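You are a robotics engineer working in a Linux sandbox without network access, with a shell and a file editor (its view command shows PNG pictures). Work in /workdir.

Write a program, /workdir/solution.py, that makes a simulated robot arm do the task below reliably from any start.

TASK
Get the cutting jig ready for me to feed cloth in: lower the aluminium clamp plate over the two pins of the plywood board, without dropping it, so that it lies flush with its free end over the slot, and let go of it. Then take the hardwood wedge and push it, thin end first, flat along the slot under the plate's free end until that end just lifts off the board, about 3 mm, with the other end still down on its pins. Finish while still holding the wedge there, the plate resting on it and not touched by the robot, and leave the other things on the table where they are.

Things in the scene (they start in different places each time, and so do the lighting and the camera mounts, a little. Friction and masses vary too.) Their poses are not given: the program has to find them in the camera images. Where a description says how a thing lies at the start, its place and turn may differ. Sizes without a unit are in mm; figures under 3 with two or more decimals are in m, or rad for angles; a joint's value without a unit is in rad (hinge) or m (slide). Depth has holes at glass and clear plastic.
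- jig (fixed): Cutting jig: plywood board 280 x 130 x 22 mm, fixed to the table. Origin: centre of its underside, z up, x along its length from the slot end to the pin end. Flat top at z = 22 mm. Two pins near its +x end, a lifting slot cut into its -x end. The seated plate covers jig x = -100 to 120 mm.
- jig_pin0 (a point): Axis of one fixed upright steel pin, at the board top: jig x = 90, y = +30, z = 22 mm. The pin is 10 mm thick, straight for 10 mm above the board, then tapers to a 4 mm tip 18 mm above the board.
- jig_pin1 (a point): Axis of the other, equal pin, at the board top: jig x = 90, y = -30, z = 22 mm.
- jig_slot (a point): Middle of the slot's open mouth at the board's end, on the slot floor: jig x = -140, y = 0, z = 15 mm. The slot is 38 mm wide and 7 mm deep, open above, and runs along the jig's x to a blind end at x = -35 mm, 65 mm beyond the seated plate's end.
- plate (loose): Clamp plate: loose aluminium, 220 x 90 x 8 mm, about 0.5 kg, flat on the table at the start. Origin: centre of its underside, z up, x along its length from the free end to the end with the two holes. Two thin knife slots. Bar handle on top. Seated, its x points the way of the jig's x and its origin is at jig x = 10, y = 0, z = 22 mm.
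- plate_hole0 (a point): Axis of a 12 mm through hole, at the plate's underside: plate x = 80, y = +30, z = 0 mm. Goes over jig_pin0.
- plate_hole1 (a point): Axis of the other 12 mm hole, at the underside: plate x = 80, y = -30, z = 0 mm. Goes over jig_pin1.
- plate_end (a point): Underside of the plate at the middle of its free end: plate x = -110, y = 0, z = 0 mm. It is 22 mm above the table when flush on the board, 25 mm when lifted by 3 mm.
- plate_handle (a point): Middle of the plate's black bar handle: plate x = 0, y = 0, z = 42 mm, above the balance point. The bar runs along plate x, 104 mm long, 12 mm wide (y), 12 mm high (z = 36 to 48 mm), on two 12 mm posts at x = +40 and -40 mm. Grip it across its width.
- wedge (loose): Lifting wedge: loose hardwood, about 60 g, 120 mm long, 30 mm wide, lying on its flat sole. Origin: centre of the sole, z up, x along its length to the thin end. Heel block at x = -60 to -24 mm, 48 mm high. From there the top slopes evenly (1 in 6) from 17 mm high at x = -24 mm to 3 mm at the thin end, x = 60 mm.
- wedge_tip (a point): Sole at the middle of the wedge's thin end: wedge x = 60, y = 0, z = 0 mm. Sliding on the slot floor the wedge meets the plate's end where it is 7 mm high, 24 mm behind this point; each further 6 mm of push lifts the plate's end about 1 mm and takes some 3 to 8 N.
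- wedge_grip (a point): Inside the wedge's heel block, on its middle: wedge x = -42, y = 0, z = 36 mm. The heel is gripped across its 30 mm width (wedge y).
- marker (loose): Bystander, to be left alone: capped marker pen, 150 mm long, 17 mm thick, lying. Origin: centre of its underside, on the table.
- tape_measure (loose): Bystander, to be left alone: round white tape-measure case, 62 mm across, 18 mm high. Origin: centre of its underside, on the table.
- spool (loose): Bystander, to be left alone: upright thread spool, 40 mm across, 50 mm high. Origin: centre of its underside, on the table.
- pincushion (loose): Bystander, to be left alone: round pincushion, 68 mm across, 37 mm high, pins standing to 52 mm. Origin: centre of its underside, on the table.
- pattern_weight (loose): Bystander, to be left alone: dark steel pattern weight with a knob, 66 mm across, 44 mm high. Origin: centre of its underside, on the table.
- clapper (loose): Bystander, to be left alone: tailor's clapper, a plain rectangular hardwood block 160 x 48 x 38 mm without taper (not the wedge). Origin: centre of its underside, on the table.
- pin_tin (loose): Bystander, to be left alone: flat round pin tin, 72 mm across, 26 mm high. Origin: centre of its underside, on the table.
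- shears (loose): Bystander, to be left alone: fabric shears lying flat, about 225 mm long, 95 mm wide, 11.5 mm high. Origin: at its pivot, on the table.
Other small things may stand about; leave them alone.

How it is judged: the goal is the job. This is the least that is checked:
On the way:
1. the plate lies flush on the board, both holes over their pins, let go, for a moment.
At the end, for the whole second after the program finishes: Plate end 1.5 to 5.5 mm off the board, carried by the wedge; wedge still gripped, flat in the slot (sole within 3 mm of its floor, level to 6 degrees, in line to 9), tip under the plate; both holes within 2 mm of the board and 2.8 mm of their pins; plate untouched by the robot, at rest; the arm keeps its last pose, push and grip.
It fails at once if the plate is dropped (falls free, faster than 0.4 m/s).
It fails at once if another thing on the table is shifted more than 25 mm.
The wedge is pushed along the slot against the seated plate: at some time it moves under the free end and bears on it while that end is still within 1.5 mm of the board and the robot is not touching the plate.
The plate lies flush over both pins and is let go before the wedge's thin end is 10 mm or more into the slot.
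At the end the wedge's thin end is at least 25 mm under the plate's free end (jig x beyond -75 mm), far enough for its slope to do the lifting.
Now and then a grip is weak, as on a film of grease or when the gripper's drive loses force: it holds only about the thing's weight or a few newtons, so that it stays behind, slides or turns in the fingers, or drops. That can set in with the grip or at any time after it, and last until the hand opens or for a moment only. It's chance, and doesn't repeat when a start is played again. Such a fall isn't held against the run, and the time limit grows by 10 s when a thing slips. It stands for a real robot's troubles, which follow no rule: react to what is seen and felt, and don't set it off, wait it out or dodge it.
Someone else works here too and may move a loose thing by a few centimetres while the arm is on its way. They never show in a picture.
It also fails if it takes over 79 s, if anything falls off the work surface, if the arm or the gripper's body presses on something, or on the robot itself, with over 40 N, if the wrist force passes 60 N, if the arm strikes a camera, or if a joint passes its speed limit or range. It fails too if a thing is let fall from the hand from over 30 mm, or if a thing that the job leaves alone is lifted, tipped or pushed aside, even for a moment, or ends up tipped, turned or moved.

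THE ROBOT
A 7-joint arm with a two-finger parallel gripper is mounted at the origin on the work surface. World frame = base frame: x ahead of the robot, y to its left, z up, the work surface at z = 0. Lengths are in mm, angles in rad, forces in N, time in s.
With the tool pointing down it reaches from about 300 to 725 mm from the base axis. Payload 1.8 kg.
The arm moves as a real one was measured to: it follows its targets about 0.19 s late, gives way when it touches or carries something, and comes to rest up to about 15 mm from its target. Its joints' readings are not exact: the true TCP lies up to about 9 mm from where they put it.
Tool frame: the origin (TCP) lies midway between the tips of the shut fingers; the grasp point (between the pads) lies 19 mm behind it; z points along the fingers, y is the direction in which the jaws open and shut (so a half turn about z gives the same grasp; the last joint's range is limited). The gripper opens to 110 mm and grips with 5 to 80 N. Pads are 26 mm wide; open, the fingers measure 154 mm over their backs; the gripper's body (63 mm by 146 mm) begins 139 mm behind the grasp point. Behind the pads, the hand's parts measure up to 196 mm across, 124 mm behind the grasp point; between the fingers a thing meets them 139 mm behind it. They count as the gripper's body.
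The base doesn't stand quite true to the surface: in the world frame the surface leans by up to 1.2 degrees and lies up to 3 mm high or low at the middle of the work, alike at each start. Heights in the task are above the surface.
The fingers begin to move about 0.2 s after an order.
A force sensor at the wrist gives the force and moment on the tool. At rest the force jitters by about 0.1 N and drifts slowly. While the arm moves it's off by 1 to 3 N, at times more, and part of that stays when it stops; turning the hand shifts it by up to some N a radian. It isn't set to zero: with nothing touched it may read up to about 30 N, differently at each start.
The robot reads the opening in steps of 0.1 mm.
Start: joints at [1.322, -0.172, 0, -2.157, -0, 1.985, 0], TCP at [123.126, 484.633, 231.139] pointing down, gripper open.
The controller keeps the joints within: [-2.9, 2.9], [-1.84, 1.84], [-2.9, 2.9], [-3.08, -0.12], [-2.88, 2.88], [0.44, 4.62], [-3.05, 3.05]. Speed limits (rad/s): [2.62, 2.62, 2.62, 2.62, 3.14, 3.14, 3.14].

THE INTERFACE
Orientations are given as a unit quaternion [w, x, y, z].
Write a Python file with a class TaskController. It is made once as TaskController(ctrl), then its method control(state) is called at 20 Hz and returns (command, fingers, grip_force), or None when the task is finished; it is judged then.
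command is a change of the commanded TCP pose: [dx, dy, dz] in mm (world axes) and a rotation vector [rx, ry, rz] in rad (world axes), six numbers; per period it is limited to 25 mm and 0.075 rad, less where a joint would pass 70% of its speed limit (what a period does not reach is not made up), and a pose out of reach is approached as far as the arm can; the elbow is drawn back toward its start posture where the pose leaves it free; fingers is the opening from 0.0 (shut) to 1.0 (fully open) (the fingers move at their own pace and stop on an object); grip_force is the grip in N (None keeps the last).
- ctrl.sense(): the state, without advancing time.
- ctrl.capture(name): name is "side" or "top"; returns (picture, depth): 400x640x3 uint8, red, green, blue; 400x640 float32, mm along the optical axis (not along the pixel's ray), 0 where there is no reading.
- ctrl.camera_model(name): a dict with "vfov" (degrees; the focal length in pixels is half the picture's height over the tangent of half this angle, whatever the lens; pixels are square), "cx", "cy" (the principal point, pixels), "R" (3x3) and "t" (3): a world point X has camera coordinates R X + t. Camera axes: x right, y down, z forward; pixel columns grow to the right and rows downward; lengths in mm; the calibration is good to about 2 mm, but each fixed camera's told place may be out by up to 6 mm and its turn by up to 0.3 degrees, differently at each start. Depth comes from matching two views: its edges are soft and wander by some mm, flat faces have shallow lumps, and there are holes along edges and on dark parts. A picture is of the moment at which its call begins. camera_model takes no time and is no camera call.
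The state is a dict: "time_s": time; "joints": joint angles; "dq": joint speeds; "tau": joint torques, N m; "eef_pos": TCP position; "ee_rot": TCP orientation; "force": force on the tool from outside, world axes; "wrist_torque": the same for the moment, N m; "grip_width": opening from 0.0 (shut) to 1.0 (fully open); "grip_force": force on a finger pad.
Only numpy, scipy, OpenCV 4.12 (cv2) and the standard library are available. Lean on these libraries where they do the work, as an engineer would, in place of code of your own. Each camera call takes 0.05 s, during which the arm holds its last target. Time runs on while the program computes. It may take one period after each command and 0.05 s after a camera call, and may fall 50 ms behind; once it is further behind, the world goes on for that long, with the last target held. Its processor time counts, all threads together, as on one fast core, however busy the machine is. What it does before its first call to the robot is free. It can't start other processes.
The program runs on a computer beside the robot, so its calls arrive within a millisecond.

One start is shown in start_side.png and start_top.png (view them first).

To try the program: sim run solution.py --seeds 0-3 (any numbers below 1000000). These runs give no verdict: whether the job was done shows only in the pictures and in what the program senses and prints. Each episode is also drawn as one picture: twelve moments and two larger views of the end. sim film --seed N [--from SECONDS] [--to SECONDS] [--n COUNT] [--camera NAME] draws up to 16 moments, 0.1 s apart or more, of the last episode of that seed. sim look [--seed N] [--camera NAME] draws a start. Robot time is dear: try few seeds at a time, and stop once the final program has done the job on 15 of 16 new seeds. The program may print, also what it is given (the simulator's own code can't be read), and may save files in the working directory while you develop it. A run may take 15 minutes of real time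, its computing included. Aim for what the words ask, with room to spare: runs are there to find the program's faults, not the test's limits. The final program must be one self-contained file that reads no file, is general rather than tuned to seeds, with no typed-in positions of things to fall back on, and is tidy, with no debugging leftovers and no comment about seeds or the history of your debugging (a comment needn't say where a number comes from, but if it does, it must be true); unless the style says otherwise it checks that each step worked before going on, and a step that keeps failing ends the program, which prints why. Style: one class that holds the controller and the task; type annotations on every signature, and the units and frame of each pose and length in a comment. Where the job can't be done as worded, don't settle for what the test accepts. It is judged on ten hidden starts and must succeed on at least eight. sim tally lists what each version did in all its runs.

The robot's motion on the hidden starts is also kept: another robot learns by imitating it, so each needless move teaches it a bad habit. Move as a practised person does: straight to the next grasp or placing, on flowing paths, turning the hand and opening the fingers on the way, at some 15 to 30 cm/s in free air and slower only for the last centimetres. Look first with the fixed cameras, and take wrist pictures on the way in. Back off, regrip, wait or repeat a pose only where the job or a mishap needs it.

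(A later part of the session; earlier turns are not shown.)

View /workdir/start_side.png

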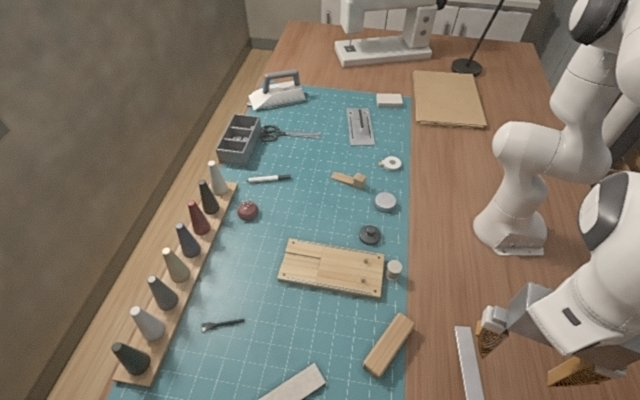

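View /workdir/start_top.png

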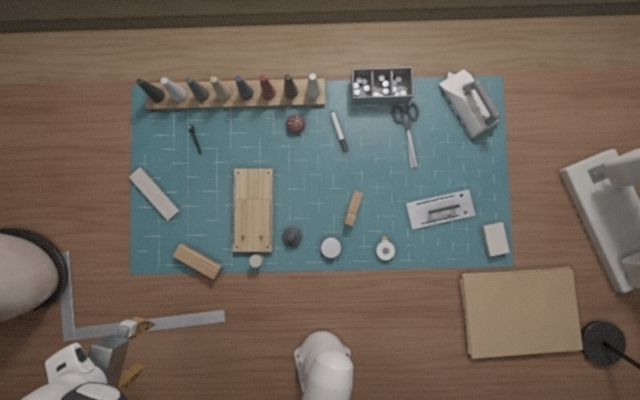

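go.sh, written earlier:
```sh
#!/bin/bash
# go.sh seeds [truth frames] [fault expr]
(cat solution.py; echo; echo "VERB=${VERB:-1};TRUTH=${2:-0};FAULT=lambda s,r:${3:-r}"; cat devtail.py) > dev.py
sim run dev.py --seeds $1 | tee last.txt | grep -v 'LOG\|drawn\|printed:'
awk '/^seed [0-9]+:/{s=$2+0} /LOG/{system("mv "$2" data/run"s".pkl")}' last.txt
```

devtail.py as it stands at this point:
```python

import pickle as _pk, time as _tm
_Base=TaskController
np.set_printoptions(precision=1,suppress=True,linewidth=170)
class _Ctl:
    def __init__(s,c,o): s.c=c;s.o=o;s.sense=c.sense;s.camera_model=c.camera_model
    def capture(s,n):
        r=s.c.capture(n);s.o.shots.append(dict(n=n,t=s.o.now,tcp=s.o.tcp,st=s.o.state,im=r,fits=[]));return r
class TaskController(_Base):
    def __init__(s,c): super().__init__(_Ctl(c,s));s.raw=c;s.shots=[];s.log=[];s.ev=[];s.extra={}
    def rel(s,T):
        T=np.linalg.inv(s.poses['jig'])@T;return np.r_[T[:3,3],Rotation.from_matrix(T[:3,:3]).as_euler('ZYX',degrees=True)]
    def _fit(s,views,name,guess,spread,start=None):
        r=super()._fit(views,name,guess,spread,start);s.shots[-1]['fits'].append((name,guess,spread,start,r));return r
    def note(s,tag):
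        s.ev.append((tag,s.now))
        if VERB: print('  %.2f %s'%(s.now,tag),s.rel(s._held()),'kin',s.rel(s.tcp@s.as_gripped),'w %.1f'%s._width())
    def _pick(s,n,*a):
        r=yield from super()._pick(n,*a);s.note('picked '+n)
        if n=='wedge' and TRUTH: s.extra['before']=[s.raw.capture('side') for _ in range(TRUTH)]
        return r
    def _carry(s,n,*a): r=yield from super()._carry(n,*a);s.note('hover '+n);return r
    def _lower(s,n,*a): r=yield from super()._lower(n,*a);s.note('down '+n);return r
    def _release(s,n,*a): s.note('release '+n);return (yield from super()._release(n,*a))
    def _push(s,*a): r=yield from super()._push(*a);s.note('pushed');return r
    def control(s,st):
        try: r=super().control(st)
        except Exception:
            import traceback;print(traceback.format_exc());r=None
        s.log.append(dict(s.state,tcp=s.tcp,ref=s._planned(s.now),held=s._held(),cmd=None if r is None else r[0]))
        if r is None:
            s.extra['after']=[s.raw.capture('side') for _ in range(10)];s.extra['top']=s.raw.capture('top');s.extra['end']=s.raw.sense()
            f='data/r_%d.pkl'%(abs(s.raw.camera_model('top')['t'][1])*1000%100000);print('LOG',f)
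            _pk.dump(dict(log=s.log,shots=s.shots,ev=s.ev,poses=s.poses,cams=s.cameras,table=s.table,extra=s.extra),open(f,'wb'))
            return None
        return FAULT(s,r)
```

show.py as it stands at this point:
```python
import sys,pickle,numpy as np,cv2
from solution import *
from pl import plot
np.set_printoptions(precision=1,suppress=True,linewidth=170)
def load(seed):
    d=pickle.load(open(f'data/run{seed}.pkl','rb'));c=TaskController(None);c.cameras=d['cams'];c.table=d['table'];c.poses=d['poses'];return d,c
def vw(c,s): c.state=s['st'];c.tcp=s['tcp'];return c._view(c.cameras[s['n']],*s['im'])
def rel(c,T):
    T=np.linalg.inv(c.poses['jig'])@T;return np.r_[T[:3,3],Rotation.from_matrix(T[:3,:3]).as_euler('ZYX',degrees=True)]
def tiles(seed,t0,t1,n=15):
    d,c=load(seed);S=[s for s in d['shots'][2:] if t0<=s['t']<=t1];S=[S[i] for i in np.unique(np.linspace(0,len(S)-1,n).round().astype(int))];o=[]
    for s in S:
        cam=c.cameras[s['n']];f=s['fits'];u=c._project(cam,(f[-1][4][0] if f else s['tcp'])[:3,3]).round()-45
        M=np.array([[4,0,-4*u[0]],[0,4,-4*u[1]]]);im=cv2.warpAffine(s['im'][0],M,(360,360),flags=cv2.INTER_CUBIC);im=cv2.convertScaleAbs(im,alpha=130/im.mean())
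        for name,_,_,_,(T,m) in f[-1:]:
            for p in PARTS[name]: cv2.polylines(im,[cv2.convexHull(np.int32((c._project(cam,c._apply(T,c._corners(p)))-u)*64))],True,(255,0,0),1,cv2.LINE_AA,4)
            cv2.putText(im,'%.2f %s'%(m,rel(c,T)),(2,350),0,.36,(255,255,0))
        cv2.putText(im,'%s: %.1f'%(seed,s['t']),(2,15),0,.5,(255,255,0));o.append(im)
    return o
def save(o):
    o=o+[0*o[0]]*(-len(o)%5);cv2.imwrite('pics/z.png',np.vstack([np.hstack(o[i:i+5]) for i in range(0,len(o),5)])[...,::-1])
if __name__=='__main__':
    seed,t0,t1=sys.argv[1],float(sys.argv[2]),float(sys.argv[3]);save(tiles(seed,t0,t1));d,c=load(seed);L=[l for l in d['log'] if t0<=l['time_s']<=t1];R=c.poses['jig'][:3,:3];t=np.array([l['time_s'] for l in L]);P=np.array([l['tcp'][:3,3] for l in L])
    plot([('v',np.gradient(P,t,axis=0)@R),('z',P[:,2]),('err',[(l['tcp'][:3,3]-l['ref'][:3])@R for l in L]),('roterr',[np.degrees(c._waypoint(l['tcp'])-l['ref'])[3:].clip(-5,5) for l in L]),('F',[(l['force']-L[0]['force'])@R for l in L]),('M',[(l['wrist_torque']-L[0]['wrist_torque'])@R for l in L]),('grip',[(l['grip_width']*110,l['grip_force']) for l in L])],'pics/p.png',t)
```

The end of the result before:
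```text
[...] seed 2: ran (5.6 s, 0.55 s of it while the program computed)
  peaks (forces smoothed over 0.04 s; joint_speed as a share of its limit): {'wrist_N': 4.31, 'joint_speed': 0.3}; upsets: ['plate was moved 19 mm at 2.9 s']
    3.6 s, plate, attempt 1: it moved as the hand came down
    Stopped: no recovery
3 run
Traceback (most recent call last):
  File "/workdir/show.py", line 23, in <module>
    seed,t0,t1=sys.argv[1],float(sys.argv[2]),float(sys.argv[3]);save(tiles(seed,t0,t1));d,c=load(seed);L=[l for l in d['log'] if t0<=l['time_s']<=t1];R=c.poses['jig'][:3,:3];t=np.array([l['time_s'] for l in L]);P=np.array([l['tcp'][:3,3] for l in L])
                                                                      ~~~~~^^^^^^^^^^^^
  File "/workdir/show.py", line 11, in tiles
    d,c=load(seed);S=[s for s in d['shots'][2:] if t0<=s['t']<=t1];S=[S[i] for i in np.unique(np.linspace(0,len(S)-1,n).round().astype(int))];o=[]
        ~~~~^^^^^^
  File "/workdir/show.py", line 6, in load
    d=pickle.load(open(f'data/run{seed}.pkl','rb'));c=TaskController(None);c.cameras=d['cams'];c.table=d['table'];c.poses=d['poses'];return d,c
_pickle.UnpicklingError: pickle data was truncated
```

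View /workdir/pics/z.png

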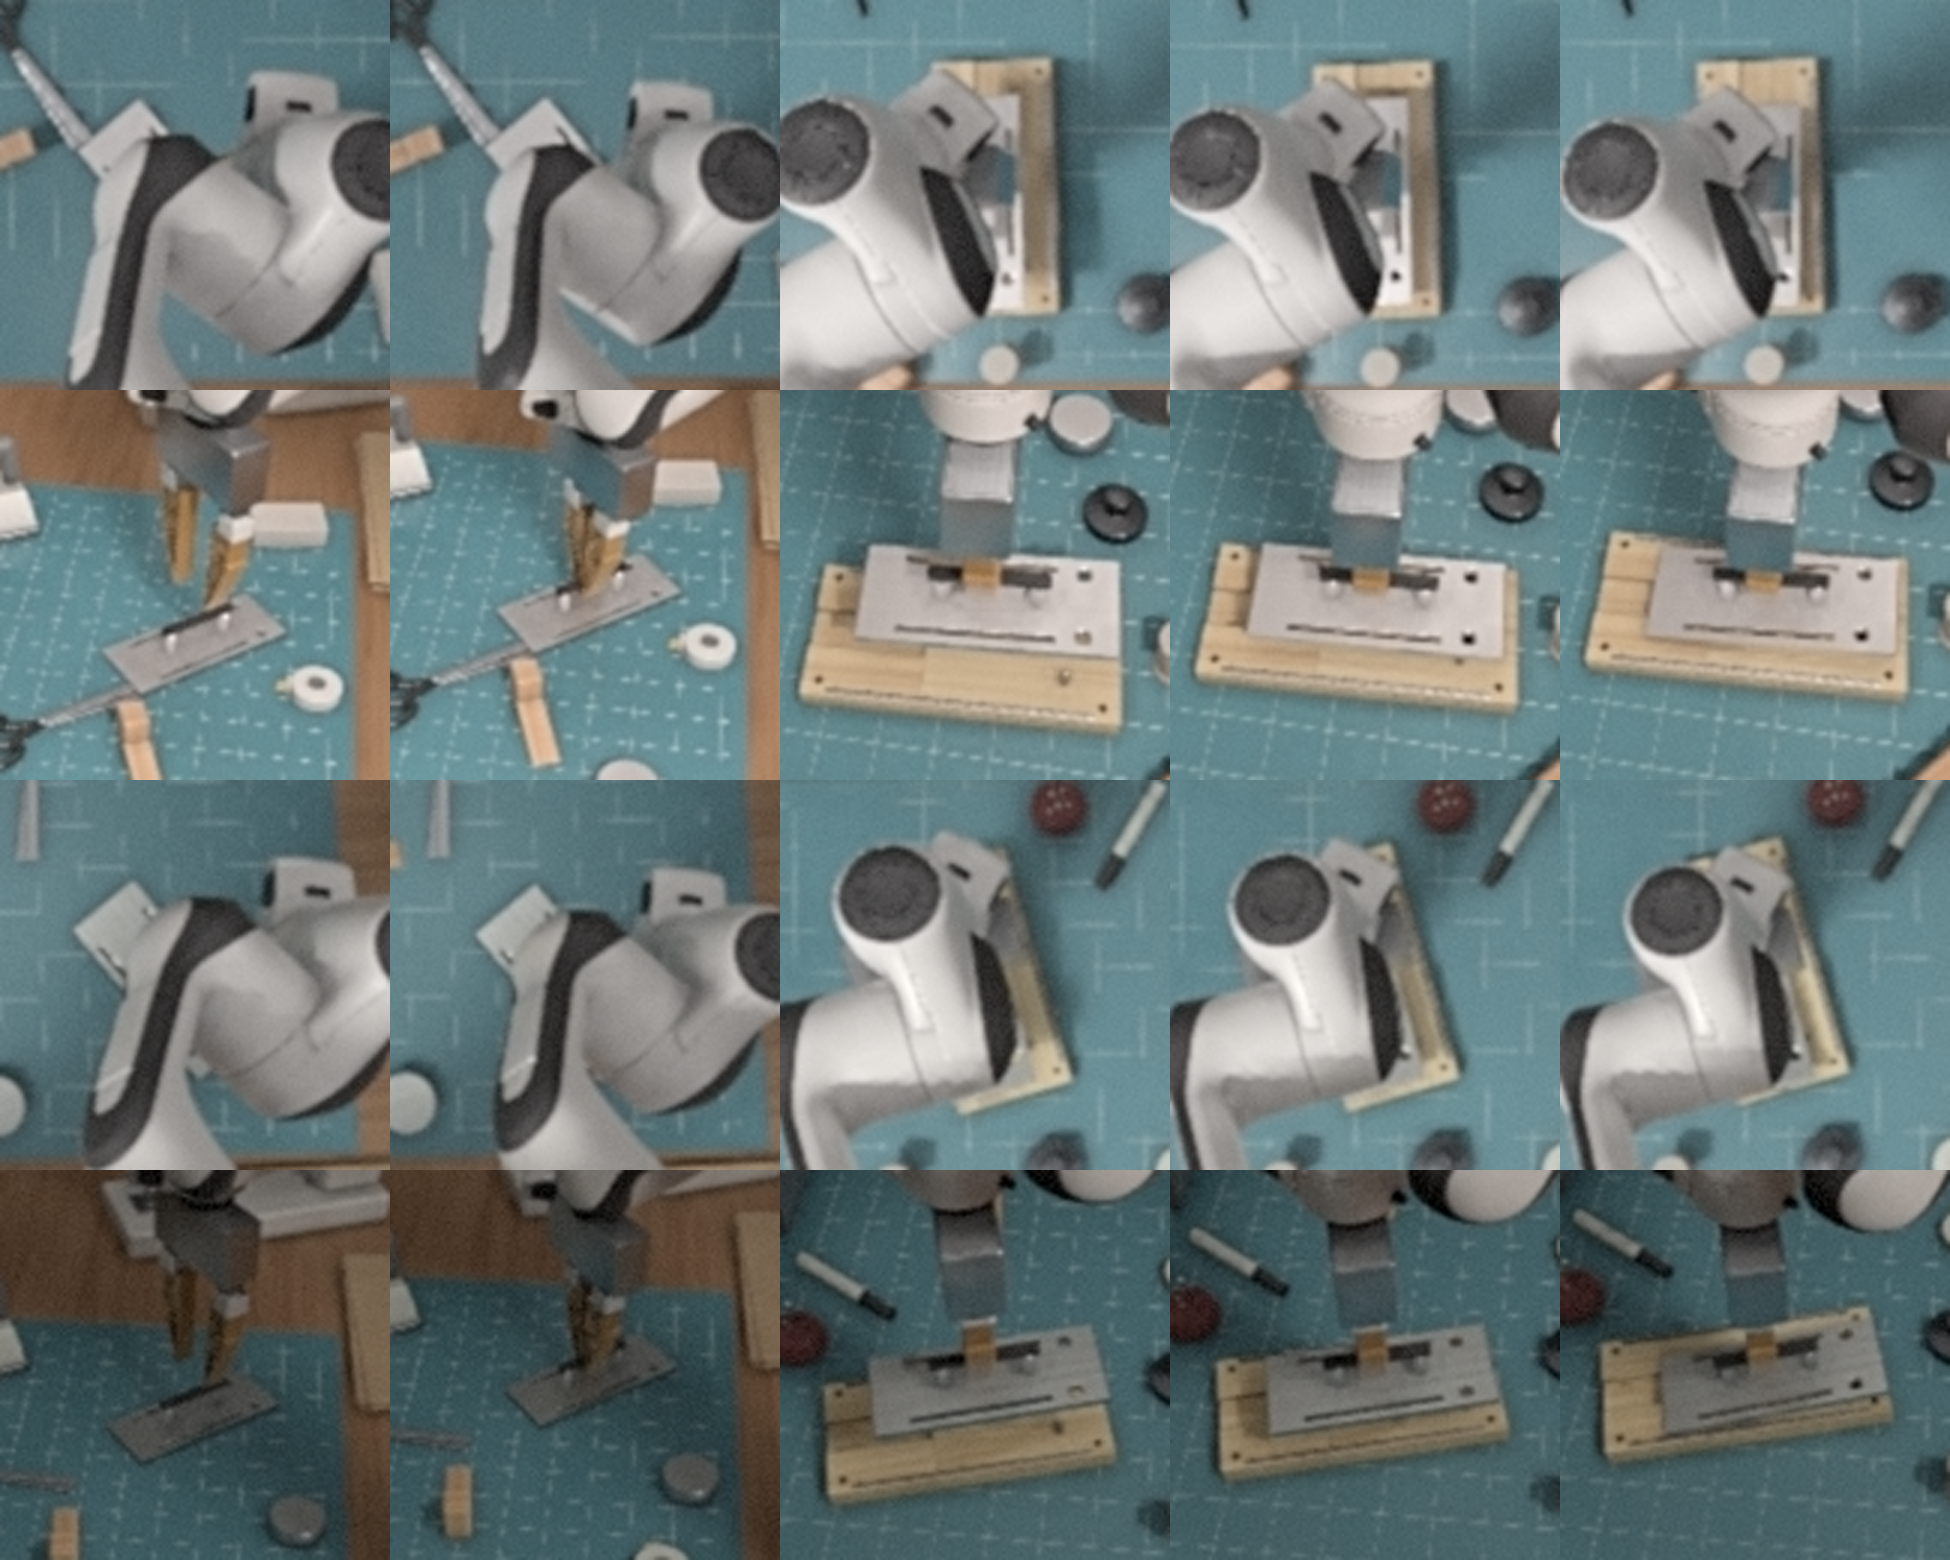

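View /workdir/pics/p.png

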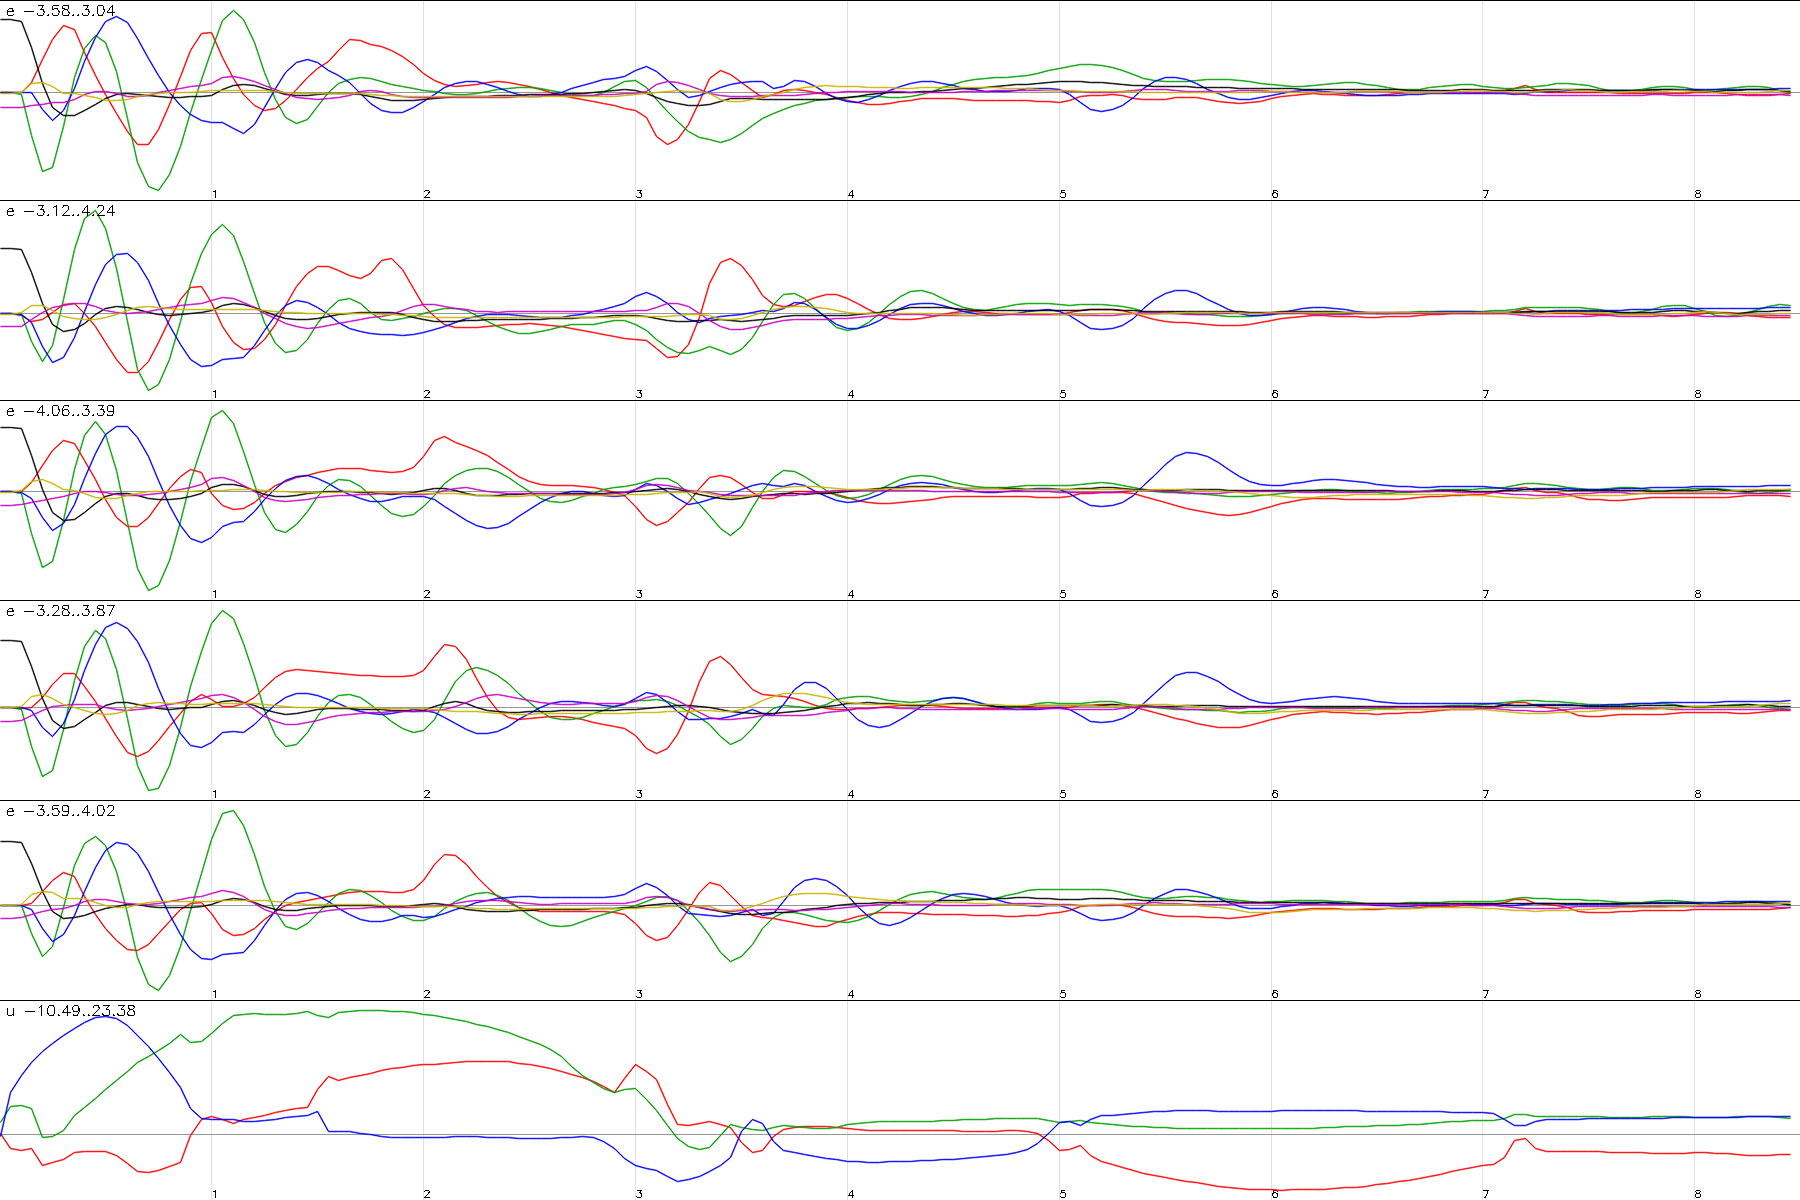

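```bash
cd /workdir; ls -l data/run*; python3 - <<'E'
s=open('devtail.py').read()
s=s.replace("class _Ctl:","def _z(r): return (r[0][80:350,150:480].copy(),(r[1][80:350,150:480]*10).astype(np.uint16))\nclass _Ctl:").replace("im=r,","im=_z(r),").replace("[s.raw.capture('side')","[_z(s.raw.capture('side'))").replace("shots=s.shots,","shots=s.shots[:2]+s.shots[2:][-115:],")
open('devtail.py','w').write(s)
s=open('show.py').read()
s=s.replace("def load(seed):\n    d=pickle.load(open(f'data/run{seed}.pkl','rb'));","def unz(r): return np.pad(r[0],((80,50),(150,160),(0,0)),'edge'),np.pad(r[1],((80,50),(150,160))).astype(np.float32)/10\ndef load(seed):\n    d=pickle.load(open(f'data/run{seed}.pkl','rb'))\n    for s in d['shots']: s['im']=unz(s['im'])\n    ")
open('show.py','w').write(s)
E
./go.sh 0-1 8; python3 show.py 1 13 40
```

View /workdir/pics/z.png

View /workdir/pics/p.png

```text
-rw-r--r-- 1 agent agent 67108864 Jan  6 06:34 data/run0.pkl
-rw-r--r-- 1 agent agent 67108864 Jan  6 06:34 data/run1.pkl
-rw-r--r-- 1 agent agent 32326606 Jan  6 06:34 data/run2.pkl
seed 0: ran (25.28 s, 0.48 s of it while the program computed)
  peaks (forces smoothed over 0.04 s; joint_speed as a share of its limit): {'wrist_N': 8.17, 'joint_speed': 0.34}
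      5.23 picked plate [ 41.3 580.3   0.   37.6  -0.    0. ] kin [ 41.3 580.3   0.   37.6  -0.    0. ] w 9.2
      9.73 hover plate [11.   0.2 46.2 -0.4 -0.1 -0.1] kin [ 6.5 -0.5 46.9 -0.8  0.3 -0.6] w 9.2
      11.03 down plate [ 9.3  0.9 20.5  0.   0.1  0.1] kin [ 4.7  0.1 21.2 -0.4  0.4 -0.3] w 9.2
      11.03 release plate [ 9.1  1.2 20.1 -0.6  0.4 -0.8] kin [ 4.7  0.1 21.2 -0.4  0.4 -0.3] w 9.2
      14.83 picked wedge [-10.9 364.    0.  -71.9   0.    0. ] kin [-10.9 364.    0.  -71.9   0.    0. ] w 27.7
      19.73 hover wedge [-170.1    1.4   31.     0.     0.2   -0. ] kin [-181.7    3.9   32.5    0.1    0.1    0. ] w 27.7
      20.58 down wedge [-171.2   -0.1   14.    -0.    -0.     0. ] kin [-182.9    2.4   15.6    0.    -0.1    0. ] w 27.7
      23.38 pushed [-123.    -0.1   15.1   -0.4    0.5   -0.1] kin [-124.3    2.1   15.6    0.1    0.4   -0.1] w 27.7
    Done: the plate is on its pins and its free end rests on the wedge.
seed 1: ran (26.63 s, 0.48 s of it while the program computed)
  peaks (forces smoothed over 0.04 s; joint_speed as a share of its limit): {'wrist_N': 23.21, 'joint_speed': 0.64}
      5.68 picked plate [265.8 519.3   0.   22.6  -0.    0. ] kin [265.8 519.3   0.   22.6  -0.    0. ] w 9.2
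      10.23 hover plate [10.9  0.3 46.8 -0.5 -0.2 -0. ] kin [ 4.2  4.6 48.1 -1.   0.1 -0.2] w 9.2
      11.53 down plate [ 9.2  0.6 20.6  0.   0.1  0.2] kin [ 2.4  4.8 21.9 -0.4  0.4 -0. ] w 9.2
      11.53 release plate [ 8.8  1.9 20.5 -0.6  0.3 -0.4] kin [ 2.4  4.8 21.9 -0.4  0.4 -0. ] w 9.2
      15.48 picked wedge [ 63.8 312.1   0.   81.9  -0.   -0. ] kin [ 63.8 312.1   0.   81.9  -0.   -0. ] w 27.8
      20.68 hover wedge [-166.3    0.5   31.2    0.4    0.3   -0. ] kin [-180.5    5.4   32.7   -0.1    0.3   -0. ] w 28.2
      22.48 down wedge [-170.7    0.6    7.2   -0.    -0.    -0. ] kin [-184.9    5.5    8.6   -0.5    0.    -0. ] w 28.2
      24.73 pushed [-161.3    2.6   14.     0.1    3.8    0.1] kin [-172.9    3.9   14.2   -0.4    3.9    0. ] w 27.2
    Done: the plate is on its pins and its free end rests on the wedge.
2 run
```

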